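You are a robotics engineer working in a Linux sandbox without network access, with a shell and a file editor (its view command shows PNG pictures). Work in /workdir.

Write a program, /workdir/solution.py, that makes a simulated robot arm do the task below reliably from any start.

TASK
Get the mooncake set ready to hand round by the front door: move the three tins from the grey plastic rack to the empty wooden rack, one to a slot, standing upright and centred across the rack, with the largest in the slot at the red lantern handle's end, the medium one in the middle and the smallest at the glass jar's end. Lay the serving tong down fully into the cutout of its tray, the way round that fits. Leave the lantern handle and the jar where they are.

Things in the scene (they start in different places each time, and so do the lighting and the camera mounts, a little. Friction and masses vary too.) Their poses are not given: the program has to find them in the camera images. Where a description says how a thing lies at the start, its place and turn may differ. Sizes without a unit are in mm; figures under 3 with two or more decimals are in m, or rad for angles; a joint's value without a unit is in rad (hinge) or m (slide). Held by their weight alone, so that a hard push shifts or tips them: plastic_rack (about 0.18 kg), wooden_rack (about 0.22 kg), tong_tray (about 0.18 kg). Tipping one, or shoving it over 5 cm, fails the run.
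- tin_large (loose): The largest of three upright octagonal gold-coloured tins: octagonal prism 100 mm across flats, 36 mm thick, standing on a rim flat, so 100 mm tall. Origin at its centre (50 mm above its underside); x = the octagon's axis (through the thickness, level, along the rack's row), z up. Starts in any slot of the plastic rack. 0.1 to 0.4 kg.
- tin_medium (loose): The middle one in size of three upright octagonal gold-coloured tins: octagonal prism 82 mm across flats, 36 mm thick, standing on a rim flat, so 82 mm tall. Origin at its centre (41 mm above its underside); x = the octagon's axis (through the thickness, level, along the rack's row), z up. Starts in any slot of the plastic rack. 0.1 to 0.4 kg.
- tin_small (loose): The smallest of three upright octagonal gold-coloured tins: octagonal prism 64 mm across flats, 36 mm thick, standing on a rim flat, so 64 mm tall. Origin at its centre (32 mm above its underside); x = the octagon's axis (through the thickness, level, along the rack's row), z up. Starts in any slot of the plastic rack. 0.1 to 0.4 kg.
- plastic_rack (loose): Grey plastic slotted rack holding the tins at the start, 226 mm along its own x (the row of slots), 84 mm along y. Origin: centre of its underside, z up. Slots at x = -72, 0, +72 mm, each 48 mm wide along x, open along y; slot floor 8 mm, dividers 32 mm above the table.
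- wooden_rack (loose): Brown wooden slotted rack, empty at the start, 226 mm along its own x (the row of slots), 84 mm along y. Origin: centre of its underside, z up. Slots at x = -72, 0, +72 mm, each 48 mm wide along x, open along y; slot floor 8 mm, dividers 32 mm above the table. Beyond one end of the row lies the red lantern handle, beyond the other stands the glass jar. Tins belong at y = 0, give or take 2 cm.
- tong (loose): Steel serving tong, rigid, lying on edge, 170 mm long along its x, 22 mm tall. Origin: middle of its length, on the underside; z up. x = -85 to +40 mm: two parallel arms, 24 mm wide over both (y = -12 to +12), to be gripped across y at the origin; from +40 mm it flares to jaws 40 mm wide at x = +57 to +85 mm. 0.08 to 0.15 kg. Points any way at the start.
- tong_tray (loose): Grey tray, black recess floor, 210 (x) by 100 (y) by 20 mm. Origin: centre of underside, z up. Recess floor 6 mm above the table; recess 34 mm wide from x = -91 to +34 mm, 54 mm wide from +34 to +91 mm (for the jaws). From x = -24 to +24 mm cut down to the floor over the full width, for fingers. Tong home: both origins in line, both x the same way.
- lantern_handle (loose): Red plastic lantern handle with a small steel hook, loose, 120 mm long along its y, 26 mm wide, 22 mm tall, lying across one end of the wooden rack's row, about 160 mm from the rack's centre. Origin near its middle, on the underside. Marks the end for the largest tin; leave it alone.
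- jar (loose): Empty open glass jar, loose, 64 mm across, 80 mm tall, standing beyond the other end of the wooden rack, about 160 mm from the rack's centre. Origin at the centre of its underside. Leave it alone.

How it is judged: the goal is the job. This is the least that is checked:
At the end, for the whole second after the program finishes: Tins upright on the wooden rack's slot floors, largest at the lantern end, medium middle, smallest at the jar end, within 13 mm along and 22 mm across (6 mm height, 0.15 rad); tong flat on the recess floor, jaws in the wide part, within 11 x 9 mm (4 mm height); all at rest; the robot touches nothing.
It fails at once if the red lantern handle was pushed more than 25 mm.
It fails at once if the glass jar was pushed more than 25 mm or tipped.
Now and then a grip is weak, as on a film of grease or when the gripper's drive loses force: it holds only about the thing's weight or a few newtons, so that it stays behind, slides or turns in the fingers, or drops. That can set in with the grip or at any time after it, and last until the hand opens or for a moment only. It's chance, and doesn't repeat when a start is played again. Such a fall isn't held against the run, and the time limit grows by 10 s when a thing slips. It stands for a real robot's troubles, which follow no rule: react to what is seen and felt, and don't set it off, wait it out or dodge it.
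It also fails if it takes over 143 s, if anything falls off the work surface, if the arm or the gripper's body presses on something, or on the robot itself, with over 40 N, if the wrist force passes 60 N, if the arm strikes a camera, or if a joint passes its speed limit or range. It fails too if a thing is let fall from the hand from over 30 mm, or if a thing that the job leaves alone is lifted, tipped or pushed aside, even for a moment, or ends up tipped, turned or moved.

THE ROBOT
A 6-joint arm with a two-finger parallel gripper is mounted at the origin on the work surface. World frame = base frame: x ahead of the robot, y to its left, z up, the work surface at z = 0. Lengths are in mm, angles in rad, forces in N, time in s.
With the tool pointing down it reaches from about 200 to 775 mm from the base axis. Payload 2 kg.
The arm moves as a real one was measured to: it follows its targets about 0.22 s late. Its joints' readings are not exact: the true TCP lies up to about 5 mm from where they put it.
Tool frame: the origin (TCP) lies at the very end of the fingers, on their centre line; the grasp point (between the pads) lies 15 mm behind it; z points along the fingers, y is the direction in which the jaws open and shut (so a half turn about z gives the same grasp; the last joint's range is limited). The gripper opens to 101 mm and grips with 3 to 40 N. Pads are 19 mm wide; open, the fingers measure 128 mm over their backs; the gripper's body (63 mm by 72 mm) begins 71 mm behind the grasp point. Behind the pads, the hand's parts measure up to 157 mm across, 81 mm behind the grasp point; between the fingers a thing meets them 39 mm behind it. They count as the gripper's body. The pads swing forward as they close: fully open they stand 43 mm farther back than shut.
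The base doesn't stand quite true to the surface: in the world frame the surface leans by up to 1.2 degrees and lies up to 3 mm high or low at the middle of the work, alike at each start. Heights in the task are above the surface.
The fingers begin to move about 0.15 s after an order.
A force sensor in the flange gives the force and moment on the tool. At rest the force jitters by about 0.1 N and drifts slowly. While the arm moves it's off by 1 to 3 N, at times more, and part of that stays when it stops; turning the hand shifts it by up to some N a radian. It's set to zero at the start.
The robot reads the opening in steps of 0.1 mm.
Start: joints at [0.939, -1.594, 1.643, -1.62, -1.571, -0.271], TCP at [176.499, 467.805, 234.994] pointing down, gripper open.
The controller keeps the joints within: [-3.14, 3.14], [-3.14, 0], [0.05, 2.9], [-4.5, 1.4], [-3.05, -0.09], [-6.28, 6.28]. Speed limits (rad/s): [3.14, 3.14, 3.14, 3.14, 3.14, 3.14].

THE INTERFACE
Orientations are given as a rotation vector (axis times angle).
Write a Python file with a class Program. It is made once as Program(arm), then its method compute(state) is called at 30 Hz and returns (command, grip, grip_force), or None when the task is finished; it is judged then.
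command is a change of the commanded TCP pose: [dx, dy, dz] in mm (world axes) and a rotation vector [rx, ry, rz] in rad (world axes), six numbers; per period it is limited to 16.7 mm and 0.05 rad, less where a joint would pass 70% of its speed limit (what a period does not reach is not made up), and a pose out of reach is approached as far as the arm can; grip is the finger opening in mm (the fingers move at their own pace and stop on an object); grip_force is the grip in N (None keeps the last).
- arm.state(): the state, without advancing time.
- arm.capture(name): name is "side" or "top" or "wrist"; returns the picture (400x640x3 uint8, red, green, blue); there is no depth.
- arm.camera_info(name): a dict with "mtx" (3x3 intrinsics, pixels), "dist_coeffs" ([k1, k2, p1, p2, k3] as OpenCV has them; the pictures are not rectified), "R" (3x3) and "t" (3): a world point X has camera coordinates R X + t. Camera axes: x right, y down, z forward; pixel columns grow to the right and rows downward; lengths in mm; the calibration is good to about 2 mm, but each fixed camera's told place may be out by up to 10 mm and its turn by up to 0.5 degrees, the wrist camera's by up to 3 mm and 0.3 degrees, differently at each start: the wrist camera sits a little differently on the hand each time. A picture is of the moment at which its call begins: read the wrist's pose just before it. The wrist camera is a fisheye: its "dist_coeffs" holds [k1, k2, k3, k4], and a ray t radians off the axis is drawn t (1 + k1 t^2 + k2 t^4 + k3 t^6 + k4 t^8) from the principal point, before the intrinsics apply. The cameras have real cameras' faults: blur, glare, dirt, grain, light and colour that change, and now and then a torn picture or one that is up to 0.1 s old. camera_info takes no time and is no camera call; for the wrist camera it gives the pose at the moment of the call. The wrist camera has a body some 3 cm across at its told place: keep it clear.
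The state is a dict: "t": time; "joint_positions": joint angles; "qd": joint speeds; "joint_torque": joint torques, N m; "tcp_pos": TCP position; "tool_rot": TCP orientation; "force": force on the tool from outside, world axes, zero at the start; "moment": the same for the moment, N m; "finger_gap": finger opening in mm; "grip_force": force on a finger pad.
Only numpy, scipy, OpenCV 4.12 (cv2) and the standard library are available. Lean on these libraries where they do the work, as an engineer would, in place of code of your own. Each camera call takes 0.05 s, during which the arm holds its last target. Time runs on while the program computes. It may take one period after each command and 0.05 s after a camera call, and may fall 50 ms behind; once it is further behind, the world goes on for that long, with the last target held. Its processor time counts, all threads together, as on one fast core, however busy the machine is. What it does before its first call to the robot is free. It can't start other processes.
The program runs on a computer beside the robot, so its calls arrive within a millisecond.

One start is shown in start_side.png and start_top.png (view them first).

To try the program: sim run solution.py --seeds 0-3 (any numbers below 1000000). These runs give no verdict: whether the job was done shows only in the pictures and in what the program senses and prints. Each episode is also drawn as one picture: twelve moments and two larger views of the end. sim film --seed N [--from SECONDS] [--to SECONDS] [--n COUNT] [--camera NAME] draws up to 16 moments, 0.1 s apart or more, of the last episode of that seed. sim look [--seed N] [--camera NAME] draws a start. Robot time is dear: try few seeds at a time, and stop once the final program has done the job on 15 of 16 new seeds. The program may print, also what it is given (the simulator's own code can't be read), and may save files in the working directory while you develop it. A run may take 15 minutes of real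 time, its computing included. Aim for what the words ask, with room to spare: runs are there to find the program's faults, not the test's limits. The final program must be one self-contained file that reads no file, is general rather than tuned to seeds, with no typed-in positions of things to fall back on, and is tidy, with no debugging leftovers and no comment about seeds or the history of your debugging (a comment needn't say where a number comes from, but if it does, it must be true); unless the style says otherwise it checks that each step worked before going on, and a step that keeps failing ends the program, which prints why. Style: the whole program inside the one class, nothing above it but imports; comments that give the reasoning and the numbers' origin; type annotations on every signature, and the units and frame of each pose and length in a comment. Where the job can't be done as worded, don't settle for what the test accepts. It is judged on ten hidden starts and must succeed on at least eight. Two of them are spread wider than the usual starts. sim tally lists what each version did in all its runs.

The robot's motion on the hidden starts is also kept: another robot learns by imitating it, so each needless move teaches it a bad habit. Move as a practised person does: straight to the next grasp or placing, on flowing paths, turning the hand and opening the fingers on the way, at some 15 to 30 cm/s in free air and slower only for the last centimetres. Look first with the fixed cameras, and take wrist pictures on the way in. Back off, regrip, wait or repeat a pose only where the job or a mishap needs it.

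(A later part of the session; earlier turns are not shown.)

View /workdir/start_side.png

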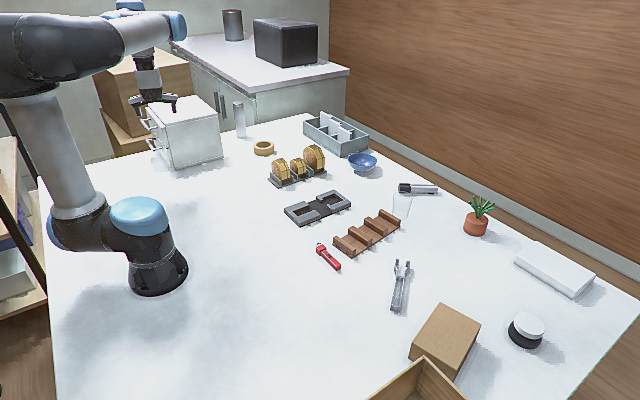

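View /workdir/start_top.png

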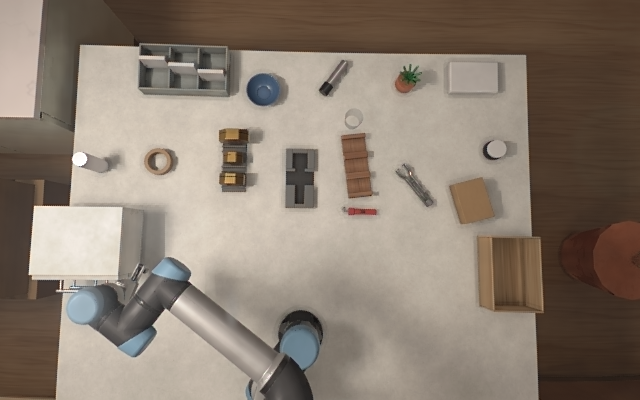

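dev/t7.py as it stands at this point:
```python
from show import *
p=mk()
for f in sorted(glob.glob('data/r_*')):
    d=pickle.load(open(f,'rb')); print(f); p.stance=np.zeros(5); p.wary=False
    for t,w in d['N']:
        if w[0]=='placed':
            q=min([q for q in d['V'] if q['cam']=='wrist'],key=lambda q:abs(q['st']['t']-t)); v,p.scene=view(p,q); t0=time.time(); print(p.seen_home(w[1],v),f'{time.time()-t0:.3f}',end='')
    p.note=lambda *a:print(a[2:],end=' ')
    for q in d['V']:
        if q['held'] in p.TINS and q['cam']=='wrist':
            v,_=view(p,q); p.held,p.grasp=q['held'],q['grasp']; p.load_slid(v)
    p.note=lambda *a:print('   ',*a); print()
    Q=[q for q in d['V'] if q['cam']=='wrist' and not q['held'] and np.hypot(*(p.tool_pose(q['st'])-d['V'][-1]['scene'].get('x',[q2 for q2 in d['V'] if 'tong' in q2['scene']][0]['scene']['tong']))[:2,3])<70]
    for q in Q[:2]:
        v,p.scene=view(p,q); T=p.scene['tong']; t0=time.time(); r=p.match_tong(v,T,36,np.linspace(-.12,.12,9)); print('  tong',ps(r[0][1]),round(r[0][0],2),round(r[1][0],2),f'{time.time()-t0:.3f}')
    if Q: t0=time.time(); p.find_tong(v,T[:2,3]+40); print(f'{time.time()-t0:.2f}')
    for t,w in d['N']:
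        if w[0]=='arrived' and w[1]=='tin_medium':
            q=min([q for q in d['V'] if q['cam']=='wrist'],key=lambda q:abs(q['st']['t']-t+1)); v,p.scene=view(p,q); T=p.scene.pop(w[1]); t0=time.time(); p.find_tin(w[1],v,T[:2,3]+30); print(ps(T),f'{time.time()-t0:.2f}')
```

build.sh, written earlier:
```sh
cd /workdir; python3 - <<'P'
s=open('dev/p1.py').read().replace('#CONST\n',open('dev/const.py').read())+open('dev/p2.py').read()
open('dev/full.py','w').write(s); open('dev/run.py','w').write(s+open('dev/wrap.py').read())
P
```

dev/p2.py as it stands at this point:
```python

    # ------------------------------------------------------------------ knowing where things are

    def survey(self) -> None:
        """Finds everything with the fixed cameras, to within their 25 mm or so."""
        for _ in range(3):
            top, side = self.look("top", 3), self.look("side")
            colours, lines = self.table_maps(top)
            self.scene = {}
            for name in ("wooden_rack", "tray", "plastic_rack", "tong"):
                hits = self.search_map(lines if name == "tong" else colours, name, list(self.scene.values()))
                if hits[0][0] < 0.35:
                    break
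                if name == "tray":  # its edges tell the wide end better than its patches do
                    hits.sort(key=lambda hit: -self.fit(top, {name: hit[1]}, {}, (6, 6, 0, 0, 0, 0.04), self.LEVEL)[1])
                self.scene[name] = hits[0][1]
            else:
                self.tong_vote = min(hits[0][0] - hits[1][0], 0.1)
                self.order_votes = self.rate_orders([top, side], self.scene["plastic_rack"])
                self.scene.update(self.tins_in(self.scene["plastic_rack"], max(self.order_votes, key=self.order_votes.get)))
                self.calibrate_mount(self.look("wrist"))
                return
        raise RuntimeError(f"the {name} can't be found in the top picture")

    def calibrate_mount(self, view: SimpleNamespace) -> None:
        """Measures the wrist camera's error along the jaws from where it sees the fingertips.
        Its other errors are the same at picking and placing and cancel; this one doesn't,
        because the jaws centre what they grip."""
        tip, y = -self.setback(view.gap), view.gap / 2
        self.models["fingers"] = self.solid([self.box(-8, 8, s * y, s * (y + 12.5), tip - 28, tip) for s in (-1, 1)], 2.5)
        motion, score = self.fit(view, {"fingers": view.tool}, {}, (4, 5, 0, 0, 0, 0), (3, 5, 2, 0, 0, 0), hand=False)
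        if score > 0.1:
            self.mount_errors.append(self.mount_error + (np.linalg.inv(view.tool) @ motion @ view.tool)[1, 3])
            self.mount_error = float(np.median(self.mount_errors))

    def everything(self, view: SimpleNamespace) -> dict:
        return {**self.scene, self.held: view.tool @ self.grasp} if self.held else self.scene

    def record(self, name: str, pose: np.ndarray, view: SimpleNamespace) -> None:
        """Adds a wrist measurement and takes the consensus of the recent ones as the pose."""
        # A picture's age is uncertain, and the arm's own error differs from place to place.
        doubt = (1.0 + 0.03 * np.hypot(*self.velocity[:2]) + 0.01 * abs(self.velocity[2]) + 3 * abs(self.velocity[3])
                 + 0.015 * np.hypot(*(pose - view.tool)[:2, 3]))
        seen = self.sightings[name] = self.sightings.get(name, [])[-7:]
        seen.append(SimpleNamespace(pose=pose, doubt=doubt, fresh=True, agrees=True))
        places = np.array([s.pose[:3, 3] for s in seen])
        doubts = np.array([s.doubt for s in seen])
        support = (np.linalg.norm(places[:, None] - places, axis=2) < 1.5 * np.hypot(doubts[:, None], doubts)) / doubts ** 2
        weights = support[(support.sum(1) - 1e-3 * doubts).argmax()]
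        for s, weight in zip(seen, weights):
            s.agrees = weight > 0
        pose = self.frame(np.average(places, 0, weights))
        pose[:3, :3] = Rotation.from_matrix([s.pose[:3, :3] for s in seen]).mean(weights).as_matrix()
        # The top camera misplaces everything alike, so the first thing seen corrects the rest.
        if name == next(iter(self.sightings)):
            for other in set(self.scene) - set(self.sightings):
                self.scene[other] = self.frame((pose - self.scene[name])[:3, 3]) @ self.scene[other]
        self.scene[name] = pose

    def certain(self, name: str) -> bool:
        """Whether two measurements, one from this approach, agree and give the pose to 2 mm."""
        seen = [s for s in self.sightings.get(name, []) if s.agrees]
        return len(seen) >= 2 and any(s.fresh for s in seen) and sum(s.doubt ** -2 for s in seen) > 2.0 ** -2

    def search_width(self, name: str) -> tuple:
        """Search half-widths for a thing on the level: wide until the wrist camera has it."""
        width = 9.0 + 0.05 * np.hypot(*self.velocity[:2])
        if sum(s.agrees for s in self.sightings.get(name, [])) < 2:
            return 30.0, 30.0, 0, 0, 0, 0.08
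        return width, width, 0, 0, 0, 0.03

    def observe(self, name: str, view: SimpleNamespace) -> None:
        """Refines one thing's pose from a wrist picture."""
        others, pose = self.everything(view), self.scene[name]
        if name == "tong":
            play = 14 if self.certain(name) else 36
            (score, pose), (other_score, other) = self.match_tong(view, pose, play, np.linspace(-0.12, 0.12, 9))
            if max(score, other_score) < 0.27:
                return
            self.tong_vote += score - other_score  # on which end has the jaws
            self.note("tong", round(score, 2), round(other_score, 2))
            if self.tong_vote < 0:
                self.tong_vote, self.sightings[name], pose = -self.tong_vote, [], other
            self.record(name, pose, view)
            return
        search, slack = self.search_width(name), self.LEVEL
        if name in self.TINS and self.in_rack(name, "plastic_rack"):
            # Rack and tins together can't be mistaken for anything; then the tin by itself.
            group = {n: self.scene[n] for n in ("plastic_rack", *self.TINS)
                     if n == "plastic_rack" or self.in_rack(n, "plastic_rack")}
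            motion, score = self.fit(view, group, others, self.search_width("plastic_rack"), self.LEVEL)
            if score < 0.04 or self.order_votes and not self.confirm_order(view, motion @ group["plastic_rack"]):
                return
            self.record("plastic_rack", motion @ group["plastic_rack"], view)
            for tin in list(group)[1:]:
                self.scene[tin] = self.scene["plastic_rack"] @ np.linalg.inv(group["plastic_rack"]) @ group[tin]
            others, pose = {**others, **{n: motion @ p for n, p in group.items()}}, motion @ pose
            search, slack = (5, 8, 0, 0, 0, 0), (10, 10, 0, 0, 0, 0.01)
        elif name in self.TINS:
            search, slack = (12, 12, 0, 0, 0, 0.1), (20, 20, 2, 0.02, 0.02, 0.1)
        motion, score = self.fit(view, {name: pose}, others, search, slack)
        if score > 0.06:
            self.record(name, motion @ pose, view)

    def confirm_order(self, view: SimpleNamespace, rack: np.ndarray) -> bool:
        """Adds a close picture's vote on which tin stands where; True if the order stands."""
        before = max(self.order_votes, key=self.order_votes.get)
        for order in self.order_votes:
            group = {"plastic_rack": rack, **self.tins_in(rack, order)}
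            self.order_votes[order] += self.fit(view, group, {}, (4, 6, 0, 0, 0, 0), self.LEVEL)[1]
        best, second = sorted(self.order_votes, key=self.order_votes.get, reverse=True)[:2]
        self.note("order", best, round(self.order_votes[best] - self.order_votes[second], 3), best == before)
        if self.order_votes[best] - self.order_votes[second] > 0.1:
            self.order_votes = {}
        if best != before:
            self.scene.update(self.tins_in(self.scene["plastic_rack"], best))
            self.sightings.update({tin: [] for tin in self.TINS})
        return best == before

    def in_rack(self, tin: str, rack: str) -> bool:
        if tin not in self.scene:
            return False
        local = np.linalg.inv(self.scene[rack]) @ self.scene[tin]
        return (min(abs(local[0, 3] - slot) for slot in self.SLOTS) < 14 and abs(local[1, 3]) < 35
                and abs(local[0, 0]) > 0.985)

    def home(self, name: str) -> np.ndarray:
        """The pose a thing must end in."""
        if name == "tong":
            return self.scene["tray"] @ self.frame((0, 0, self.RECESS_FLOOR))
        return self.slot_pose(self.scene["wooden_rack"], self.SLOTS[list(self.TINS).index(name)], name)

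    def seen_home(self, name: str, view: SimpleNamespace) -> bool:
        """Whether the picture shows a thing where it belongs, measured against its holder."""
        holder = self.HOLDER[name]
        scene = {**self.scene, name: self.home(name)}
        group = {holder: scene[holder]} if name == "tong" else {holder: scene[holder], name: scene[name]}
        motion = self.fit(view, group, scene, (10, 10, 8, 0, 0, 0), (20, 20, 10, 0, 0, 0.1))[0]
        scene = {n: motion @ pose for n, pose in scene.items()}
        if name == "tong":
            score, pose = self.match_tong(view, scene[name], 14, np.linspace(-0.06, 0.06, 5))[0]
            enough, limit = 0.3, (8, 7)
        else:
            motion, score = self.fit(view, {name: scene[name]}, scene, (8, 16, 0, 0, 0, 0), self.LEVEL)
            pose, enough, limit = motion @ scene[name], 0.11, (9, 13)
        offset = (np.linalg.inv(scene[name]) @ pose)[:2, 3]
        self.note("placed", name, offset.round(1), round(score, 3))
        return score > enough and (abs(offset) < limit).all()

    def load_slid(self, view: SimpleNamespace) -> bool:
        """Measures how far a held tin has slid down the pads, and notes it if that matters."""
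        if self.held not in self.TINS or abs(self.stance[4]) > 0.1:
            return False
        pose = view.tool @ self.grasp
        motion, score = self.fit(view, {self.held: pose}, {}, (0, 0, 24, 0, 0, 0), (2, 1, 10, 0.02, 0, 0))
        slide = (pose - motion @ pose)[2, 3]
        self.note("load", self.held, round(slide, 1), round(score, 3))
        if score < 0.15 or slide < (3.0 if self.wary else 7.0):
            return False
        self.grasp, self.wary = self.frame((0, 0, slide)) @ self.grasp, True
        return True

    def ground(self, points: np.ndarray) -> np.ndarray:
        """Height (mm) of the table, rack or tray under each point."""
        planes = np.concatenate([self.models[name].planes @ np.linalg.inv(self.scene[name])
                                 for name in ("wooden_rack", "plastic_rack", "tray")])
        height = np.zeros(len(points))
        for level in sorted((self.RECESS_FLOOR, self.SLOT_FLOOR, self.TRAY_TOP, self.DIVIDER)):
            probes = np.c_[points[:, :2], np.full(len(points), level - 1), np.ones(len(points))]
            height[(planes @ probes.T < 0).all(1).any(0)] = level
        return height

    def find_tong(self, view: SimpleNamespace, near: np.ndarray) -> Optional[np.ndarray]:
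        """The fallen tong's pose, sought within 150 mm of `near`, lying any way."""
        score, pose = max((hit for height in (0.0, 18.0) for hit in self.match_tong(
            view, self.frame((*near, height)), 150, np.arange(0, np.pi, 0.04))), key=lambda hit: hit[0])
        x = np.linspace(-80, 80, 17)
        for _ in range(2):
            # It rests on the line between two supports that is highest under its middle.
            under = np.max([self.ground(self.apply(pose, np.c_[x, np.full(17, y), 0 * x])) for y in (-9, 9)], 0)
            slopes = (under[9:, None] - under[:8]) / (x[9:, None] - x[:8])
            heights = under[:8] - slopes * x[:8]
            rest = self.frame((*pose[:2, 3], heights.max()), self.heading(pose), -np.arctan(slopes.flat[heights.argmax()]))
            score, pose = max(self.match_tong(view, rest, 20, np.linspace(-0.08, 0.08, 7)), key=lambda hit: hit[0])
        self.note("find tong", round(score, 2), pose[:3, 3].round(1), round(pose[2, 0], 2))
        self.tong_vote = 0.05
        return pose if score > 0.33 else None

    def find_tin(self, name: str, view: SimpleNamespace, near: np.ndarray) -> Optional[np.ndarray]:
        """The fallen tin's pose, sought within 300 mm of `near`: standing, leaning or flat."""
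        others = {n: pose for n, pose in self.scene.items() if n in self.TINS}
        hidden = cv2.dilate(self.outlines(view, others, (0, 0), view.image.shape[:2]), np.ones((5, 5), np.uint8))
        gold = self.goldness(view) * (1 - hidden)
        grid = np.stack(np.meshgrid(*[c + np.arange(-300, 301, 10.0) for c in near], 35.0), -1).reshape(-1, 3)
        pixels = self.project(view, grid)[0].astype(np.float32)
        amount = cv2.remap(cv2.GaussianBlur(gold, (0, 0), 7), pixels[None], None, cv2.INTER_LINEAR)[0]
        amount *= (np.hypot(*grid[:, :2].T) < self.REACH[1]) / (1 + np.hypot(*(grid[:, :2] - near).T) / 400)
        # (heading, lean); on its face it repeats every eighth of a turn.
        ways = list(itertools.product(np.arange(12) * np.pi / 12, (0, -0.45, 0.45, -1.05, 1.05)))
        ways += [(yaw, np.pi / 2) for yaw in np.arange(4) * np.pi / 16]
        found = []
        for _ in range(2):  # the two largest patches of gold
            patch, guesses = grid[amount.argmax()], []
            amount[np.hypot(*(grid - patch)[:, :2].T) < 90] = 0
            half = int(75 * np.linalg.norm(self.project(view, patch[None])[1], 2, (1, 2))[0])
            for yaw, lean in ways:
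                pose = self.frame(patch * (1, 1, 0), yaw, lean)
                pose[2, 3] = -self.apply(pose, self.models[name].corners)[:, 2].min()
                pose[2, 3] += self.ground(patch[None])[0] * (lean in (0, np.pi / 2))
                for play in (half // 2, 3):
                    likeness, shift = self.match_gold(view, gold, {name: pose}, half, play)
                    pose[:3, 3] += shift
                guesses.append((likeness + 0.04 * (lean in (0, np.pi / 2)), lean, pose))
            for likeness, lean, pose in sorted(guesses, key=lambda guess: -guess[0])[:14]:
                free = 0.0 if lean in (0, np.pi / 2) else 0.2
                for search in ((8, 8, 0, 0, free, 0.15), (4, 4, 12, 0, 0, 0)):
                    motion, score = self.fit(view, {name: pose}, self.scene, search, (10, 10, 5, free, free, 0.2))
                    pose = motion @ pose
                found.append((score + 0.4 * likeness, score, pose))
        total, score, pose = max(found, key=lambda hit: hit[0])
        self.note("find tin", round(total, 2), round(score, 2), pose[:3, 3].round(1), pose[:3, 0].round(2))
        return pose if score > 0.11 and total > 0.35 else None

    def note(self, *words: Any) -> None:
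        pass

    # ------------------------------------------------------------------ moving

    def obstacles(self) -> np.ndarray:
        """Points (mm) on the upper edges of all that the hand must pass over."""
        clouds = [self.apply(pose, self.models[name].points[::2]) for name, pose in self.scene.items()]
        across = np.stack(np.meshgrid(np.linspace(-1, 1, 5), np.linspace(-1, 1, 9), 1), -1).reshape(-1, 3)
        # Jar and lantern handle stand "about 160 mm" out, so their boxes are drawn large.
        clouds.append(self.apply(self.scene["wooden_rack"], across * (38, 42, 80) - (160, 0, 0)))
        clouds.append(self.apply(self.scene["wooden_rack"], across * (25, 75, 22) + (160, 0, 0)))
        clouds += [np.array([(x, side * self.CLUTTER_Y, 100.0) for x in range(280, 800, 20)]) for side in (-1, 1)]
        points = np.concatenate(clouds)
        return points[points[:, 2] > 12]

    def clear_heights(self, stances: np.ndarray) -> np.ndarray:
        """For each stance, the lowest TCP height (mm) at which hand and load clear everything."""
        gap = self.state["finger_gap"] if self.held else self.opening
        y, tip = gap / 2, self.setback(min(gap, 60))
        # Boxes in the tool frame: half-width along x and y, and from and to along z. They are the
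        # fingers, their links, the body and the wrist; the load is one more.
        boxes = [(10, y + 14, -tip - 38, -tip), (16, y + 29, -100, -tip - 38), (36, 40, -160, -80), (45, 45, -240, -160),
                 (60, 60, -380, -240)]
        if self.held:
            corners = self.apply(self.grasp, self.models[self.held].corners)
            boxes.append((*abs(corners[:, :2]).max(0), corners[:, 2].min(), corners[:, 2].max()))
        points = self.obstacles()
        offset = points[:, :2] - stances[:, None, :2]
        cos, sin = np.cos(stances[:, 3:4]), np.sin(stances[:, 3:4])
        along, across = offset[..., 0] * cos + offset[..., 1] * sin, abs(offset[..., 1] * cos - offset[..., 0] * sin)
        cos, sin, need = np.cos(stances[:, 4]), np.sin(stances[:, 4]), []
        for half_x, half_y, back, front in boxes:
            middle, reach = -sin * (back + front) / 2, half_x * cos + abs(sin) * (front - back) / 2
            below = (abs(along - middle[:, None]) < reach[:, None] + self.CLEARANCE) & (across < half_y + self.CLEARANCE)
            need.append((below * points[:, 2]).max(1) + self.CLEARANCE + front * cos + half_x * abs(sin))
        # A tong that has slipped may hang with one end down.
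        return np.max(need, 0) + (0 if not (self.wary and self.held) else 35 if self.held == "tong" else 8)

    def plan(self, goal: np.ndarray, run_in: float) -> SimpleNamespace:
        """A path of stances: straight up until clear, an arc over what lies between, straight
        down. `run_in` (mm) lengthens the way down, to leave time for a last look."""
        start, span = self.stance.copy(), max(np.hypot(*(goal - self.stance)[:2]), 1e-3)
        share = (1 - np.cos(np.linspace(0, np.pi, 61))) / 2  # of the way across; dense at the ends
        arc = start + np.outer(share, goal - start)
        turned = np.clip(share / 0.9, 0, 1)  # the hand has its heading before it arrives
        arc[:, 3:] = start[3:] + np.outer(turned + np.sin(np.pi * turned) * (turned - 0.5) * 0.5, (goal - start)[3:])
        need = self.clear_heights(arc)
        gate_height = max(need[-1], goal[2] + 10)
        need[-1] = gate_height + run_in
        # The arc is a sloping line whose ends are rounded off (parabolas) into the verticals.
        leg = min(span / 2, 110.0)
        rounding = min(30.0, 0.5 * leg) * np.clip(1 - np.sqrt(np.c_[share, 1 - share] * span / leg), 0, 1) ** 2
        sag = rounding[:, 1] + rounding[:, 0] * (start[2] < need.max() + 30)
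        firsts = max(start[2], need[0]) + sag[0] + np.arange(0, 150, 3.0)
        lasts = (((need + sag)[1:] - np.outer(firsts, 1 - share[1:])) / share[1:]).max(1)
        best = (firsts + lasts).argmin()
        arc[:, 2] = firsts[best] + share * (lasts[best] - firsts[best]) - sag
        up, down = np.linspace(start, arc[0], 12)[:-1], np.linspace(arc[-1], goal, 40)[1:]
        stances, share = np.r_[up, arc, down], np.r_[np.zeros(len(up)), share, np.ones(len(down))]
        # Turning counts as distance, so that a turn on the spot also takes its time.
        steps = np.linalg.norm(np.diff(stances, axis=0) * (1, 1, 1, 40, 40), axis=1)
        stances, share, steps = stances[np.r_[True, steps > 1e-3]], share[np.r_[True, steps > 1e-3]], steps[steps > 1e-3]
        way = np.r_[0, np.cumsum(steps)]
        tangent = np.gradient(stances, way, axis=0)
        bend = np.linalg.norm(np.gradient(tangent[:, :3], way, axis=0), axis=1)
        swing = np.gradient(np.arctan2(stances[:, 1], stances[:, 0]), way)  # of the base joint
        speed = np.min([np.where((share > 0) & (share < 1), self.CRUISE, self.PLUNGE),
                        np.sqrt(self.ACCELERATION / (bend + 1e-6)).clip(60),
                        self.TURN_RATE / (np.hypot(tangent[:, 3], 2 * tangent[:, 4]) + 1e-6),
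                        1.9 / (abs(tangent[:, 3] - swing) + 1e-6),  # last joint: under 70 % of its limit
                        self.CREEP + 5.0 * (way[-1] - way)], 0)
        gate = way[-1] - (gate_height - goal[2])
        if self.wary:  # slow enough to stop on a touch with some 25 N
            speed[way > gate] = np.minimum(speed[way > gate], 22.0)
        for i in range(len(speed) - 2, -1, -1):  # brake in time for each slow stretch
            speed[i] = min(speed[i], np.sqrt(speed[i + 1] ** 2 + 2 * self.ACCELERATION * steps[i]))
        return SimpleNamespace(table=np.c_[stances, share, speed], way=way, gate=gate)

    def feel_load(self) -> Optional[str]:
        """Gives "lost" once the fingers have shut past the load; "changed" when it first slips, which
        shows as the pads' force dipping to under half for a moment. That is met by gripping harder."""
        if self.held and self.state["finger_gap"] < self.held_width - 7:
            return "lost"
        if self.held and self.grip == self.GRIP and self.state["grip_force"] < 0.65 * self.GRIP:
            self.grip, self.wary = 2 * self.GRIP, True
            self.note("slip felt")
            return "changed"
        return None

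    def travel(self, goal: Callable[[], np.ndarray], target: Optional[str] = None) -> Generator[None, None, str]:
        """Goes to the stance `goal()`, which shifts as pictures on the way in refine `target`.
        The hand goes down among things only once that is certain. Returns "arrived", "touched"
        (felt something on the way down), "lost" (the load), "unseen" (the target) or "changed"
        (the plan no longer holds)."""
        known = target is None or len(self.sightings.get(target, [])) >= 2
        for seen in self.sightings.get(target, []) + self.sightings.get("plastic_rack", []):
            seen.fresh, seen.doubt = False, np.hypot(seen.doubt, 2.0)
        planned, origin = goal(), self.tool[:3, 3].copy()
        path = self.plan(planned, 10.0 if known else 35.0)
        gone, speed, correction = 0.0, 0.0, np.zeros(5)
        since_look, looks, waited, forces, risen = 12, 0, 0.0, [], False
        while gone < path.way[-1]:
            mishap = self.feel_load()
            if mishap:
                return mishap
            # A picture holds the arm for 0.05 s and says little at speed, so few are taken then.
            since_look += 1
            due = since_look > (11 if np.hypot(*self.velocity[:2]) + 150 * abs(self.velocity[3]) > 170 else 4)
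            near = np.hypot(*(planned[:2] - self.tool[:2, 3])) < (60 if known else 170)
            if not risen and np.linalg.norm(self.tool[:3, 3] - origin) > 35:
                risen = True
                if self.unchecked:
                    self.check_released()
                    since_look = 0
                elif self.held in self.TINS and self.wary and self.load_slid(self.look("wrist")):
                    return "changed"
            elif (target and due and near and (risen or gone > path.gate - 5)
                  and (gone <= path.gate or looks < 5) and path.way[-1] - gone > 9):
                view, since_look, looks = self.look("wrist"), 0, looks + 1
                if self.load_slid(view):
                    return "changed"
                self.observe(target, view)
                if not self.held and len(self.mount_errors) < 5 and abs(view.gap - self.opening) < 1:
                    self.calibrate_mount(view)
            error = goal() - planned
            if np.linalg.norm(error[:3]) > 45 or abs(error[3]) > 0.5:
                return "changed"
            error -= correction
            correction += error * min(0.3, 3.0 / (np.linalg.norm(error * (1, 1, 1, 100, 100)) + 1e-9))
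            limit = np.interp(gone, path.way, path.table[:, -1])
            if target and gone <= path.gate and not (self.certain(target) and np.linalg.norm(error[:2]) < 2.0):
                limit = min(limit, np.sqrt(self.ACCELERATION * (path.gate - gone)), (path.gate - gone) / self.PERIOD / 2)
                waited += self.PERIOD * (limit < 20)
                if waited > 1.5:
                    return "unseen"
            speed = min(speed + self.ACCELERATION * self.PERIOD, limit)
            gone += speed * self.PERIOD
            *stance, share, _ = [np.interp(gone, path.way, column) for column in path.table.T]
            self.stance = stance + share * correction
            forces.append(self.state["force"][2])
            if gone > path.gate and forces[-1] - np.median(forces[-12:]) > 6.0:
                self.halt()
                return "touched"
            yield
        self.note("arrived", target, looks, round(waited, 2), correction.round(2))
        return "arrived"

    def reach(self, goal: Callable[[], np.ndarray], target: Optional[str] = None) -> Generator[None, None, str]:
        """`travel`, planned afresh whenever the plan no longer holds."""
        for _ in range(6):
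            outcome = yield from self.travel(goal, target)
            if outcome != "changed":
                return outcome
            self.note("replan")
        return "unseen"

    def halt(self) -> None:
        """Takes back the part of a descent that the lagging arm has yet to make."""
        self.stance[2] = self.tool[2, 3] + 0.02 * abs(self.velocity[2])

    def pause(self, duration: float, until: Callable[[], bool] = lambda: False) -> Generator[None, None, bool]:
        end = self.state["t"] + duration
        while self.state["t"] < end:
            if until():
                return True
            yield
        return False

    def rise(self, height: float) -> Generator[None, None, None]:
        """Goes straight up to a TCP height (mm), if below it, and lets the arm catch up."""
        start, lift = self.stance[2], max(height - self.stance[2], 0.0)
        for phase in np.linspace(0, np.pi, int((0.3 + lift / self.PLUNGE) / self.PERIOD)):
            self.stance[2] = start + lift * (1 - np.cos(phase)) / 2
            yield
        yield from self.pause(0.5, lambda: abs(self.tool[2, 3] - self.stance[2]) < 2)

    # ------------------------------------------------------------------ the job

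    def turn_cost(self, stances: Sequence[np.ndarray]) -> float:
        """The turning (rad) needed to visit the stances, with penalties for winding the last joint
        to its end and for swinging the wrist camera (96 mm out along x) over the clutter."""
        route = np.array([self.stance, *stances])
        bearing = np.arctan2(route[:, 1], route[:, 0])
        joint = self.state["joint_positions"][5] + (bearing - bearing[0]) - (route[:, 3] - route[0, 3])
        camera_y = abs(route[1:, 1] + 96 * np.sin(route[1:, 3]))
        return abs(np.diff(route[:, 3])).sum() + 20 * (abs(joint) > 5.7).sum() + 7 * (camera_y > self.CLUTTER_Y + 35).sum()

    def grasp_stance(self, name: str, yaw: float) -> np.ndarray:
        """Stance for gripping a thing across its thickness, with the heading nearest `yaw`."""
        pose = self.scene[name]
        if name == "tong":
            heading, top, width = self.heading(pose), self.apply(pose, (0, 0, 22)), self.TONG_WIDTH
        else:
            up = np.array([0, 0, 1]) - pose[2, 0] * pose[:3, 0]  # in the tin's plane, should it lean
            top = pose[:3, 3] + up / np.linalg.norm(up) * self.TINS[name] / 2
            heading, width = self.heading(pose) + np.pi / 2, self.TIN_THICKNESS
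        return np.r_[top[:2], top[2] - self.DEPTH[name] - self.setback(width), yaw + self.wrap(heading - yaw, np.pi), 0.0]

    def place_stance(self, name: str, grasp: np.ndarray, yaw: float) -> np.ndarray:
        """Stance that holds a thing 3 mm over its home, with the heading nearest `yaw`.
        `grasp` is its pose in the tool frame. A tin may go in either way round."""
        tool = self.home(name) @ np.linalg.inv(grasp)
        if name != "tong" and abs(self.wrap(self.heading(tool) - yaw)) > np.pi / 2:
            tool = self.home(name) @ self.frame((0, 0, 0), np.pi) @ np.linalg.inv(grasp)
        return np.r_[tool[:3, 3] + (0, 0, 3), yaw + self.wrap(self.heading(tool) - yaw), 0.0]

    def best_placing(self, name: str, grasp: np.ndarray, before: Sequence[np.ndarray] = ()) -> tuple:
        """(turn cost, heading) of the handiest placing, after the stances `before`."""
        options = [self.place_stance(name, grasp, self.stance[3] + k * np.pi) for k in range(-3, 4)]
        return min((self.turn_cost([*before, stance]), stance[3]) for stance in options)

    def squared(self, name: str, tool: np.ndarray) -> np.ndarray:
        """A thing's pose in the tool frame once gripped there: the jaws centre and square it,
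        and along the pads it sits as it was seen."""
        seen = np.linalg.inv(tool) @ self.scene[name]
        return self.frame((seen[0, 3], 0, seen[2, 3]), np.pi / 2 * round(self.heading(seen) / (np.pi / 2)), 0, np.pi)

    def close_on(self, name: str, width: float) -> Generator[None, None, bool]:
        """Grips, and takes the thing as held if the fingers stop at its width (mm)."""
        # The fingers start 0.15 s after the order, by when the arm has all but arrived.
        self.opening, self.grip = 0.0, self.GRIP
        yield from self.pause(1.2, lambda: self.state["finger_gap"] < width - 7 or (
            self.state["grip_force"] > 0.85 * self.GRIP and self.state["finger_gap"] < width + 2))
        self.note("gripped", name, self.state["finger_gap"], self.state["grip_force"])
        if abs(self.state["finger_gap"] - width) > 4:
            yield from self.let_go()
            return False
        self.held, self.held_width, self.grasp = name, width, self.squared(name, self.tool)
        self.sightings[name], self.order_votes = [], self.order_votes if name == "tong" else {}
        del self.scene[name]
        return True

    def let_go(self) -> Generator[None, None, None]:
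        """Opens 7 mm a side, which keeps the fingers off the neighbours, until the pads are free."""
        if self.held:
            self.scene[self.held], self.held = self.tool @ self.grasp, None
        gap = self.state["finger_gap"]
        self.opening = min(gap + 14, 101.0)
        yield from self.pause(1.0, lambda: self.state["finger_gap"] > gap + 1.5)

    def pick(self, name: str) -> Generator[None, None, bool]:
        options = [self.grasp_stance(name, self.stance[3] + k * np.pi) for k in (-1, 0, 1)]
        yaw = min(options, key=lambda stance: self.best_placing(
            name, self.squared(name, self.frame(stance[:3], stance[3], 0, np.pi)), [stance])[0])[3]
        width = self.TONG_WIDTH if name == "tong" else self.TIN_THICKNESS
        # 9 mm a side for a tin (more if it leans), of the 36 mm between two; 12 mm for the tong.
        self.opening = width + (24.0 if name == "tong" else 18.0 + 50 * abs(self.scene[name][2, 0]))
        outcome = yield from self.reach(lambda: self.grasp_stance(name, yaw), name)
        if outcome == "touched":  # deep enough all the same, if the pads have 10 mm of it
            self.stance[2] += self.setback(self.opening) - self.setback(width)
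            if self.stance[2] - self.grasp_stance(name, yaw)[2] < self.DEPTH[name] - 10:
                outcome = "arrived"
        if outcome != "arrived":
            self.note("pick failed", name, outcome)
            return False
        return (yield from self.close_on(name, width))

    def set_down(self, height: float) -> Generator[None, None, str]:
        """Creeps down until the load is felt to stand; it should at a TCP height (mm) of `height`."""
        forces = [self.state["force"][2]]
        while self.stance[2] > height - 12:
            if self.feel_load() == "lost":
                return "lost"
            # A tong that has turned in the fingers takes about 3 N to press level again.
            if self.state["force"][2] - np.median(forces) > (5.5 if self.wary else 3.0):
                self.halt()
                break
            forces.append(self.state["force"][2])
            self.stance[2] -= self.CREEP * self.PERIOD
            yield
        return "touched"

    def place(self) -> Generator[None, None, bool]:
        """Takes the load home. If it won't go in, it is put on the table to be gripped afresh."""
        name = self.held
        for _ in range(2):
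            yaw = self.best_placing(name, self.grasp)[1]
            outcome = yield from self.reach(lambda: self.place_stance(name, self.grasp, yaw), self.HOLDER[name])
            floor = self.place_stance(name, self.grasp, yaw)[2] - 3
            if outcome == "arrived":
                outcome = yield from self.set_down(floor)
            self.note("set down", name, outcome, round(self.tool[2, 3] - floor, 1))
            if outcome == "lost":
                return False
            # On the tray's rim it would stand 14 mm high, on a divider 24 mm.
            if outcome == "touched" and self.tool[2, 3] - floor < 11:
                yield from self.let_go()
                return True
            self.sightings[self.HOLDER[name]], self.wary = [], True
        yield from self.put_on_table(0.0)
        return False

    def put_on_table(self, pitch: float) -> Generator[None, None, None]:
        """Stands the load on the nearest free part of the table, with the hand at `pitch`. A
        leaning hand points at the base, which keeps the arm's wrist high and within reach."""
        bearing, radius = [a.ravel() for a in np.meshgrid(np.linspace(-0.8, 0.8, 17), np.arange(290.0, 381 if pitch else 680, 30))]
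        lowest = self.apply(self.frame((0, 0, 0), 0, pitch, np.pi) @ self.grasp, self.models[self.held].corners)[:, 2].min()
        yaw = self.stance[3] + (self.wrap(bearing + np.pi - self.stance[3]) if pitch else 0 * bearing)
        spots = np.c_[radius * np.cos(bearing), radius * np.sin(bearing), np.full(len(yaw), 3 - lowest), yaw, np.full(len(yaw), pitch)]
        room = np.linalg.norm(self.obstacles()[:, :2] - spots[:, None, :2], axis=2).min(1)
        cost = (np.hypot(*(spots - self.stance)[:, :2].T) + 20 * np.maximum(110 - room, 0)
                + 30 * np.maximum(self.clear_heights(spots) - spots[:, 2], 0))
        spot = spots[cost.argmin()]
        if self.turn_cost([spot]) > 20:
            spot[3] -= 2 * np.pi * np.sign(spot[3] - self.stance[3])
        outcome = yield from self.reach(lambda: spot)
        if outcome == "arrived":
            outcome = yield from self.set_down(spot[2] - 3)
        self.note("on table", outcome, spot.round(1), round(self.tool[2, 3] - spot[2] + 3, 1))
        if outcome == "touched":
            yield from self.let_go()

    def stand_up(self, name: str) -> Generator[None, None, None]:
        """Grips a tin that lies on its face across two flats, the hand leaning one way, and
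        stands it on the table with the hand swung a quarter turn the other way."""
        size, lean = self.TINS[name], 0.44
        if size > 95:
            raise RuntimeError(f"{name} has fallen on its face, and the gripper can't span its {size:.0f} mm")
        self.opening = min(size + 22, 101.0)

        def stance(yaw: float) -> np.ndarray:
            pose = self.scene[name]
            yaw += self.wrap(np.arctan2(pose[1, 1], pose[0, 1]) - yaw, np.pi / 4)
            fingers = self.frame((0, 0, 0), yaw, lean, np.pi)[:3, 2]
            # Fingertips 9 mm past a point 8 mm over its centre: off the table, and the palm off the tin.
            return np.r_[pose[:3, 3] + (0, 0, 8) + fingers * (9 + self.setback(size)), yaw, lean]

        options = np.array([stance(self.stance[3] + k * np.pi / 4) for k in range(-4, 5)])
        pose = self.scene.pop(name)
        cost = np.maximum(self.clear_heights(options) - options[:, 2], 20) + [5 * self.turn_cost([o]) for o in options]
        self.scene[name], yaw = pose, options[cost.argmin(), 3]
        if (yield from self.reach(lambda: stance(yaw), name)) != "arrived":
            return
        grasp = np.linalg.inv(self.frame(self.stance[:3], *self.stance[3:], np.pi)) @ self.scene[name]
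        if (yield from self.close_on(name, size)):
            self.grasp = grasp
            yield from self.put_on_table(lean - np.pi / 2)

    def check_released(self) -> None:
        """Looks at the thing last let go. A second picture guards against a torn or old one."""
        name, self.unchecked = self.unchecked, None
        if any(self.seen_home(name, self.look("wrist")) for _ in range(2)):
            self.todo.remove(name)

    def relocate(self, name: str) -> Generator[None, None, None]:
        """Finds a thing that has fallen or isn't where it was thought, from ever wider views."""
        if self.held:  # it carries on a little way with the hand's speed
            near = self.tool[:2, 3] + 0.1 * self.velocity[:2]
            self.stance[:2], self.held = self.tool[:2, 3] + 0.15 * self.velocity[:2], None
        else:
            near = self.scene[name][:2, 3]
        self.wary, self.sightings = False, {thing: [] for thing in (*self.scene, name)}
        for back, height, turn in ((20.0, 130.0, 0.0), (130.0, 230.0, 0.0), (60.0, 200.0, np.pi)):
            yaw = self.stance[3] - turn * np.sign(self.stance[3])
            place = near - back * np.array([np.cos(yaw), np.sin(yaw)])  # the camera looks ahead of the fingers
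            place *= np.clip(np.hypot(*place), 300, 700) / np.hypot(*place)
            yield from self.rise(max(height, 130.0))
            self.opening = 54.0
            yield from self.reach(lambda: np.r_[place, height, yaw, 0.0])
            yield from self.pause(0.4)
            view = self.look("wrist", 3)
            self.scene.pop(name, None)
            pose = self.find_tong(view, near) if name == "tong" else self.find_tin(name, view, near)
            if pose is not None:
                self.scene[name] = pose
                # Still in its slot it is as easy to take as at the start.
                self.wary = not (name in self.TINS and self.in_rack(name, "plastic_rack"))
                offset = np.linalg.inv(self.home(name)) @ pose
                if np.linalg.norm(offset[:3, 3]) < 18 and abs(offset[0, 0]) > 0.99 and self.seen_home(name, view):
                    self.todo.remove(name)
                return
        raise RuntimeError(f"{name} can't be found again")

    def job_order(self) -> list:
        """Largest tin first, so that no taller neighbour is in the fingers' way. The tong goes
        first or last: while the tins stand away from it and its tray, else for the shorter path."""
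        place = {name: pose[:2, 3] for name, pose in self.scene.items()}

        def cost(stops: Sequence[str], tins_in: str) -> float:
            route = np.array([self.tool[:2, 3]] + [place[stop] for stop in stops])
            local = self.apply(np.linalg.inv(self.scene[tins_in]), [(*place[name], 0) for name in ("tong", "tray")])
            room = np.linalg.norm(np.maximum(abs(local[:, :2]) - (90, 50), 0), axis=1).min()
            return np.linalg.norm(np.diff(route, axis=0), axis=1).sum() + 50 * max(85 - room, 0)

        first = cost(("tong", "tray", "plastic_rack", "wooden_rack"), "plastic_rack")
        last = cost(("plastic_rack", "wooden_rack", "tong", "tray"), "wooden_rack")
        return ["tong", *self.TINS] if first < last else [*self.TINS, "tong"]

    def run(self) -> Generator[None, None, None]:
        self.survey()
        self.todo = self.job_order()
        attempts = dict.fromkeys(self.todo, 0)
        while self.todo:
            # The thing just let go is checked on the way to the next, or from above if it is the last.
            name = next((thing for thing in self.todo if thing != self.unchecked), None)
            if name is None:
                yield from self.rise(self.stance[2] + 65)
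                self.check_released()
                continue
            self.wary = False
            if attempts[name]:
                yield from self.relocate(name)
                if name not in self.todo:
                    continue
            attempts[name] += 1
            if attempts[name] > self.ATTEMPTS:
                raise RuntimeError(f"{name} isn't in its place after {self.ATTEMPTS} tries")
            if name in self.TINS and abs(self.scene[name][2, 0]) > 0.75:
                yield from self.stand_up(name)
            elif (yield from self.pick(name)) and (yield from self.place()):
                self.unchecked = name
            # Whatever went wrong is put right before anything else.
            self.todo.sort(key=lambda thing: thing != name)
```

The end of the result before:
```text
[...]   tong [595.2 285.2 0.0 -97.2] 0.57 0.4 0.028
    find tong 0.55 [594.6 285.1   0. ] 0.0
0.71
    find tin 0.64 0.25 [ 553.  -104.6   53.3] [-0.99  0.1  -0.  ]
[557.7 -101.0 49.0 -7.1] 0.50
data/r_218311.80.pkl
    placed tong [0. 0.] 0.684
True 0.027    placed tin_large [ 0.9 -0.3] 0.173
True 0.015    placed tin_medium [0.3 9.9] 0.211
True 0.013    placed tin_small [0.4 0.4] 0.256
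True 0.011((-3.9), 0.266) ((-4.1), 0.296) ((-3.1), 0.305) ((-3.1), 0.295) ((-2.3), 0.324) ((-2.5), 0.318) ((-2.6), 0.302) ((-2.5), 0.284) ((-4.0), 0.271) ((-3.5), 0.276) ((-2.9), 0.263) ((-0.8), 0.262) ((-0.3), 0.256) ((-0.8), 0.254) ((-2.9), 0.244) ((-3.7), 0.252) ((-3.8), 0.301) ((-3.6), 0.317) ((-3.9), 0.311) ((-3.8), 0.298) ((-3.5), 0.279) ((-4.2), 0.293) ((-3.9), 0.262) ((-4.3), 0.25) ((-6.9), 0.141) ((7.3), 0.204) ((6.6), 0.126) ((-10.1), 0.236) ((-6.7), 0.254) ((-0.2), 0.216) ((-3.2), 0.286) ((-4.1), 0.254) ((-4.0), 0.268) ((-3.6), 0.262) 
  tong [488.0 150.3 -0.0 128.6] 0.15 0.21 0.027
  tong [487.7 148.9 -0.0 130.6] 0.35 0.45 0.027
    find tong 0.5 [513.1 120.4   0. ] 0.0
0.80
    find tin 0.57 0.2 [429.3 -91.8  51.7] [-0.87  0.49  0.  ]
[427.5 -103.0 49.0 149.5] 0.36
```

```bash
cd /workdir; python3 - <<'E'
s=open('dev/p2.py').read()
s=s.replace("slide < (3.0 if self.wary else 7.0):","slide < (5.0 if self.wary else 11.0):  # it reads up to 8 mm wrong")
s=s.replace("""        grid = np.stack(np.meshgrid(*[c + np.arange(-300, 301, 10.0)""","""        for rack, slot in itertools.product(("plastic_rack", "wooden_rack"), self.SLOTS):
            pose = self.slot_pose(self.scene[rack], slot, name)
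            if np.hypot(*(pose[:2, 3] - near)) < 70:  # most often it has simply stayed in its slot
                motion, score = self.fit(view, {name: pose}, self.scene, (8, 30, 0, 0, 0, 0.05), self.LEVEL)
                likeness = self.match_gold(view, gold, {name: motion @ pose}, 45, 2)[0]
                self.note("slot", round(score, 2), round(likeness, 2))
                if score > 0.14 and likeness > 0.7:
                    return motion @ pose
        grid = np.stack(np.meshgrid(*[c + np.arange(-300, 301, 10.0)""")
a=s.index("            for yaw, lean in ways:"); b=s.index("        total, score, pose = max(found")
s=s[:a]+'''            levels = np.unique(self.ground(grid[np.hypot(*(grid - patch)[:, :2].T) < 35]))
            for (yaw, lean), level in itertools.product(ways, levels):
                steady = lean in (0, np.pi / 2)
                if not steady and level > levels[0]:
                    continue
                pose = self.frame(patch * (1, 1, 0), yaw, lean)
                pose[2, 3] = level - self.apply(pose, self.models[name].corners)[:, 2].min()
                for play in (half // 2, 3):
                    likeness, shift = self.match_gold(view, gold, {name: pose}, half, play)
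                    pose[:3, 3] += shift
                # It can lean only on something.
                guesses.append((likeness + (0.04 if levels[-1] else 0.15) * steady, steady, pose))
            for likeness, steady, pose in sorted(guesses, key=lambda guess: -guess[0])[:20]:
                free = 0.0 if steady else 0.2
                for search in ((8, 8, 0, 0, free, 0.15), (3, 3, 40 * free, 0, 0, 0.05)):
                    motion, score = self.fit(view, {name: pose}, self.scene, search, (10, 10, 25 * free, free, free, 0.2))
                    pose = motion @ pose
                found.append((score + 0.4 * likeness - np.hypot(*(pose[:2, 3] - near)) / 4000, score, pose))
'''+s[b:]
open('dev/p2.py','w').write(s)
E
sh dev/build.sh; OMP_NUM_THREADS=1 python3 dev/t7.py 2>&1 | grep -A1 -E 'slot|find tin'; sim run dev/run.py --seeds 1,4,5,7
```

```text
    slot 0.14 0.89
    find tin 0.47 0.1 [ 441.3 -225.5   73. ] [-0.91  0.42 -0.  ]
[443.3 -219.9 49.0 -25.0] 0.57
--
    slot 0.07 -0.15
    slot 0.26 0.93
[469.8 280.2 49.0 9.1] 0.04
--
    slot 0.18 0.94
[617.1 -271.0 49.0 -152.7] 0.03
--
    slot 0.21 0.84
[513.7 357.6 49.0 32.4] 0.03
--
    slot 0.15 -0.13
    slot 0.22 0.91
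[540.3 -270.0 49.0 -9.3] 0.04
--
    slot 0.19 0.92
[576.7 175.1 49.0 -11.0] 0.03
--
    slot 0.2 0.74
[565.4 -192.2 49.0 168.1] 0.03
--
    slot 0.09 -0.14
    slot 0.25 0.94
[557.7 -101.0 49.0 -7.1] 0.03
--
    slot 0.21 0.86
[427.5 -103.0 49.0 149.5] 0.03
seed 1: ran (34.48 s, 0.78 s of it while the program computed)
  peaks (forces smoothed over 0.04 s; joint_speed as a share of its limit): {'wrist_N': 14.62, 'joint_speed': 0.55}
  printed:
    8.1 set down tin_large touched -0.4
    8.9 placed tin_large [ 0.1 -0. ] 0.192
    16.0 set down tin_medium touched -0.7
    16.8 placed tin_medium [-0.2 -0.2] 0.183
    23.5 set down tin_small touched -0.6
    24.3 placed tin_small [-0.   1.1] 0.143
    31.7 set down tong touched 0.2
    33.0 placed tong [-2.  2.] 0.64
    log 218934.99 mount [-2.  -2.  -1.3 -1.8 -1.8] todo []
seed 4: ran (34.46 s, 0.72 s of it while the program computed)
  peaks (forces smoothed over 0.04 s; joint_speed as a share of its limit): {'wrist_N': 18.27, 'joint_speed': 0.44}
  printed:
    8.0 set down tin_large touched -0.4
    8.8 placed tin_large [0.5 0.4] 0.202
    15.9 set down tin_medium touched -0.4
    16.7 placed tin_medium [ 0.2 -0.8] 0.214
    23.7 set down tin_small touched -0.4
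    24.5 placed tin_small [ 0.1 -1.3] 0.205
    31.8 set down tong touched -0.3
    33.0 placed tong [0. 0.] 0.692
    log 218936.67 mount [0.2 0.2 0.4 0.3 0.3] todo []
seed 5: ran (57.93 s, 4.12 s of it while the program computed)
  peaks (forces smoothed over 0.04 s; joint_speed as a share of its limit): {'wrist_N': 43.34, 'joint_speed': 0.53}
  printed:
    8.6 set down tin_large touched 0.2
    9.3 placed tin_large [0.5 0. ] 0.212
    15.1 replan
    19.0 set down tin_medium touched -9.9
    19.8 placed tin_medium [ 0.5 -9.3] 0.204
    26.6 set down tin_small touched -0.8
    27.3 placed tin_small [-0.   0.4] 0.196
    30.1 pick failed tong touched
    32.6 find tong 0.57 [629.3 -25.7   0. ] 0.0
    35.7 pick failed tong touched
    38.3 find tong 0.54 [629.9 -26.7   0. ] 0.0
    41.6 pick failed tong touched
    44.1 find tong 0.58 [630.6 -26.4   0. ] 0.0
    47.3 pick failed tong touched
    49.9 find tong 0.54 [630.6 -26.5   0. ] 0.0
    53.1 pick failed tong touched
    55.7 find tong 0.53 [631.  -26.4   0. ] 0.0
    Stopped at 55.7 s: tong isn't in its place after 5 tries
    log 218977.76 mount [0.6 0.8 0.6 0.9 0.9] todo ['tong']
seed 7: ran (31.4 s, 0.78 s of it while the program computed)
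  peaks (forces smoothed over 0.04 s; joint_speed as a share of its limit): {'wrist_N': 9.85, 'joint_speed': 0.51}
  printed:
    7.0 set down tong touched 4.6
    7.8 placed tong [ 1. -1.] 0.73
    14.4 set down tin_large touched 0.8
    15.2 placed tin_large [ 0.5 -0.4] 0.161
    22.1 set down tin_medium touched 1.0
    22.9 placed tin_medium [ 0.6 -8.3] 0.203
    28.7 set down tin_small touched 1.0
    29.9 placed tin_small [0.  0.7] 0.223
    log 218935.55 mount [-1.  -0.9 -0.8 -0.7 -0.8] todo []
seed 1 drawn, picture: /workdir/pics/film_16_1.png
seed 4 drawn, picture: /workdir/pics/film_16_4.png
seed 5 drawn, picture: /workdir/pics/film_16_5.png
seed 7 drawn, picture: /workdir/pics/film_16_7.png
4 run
```

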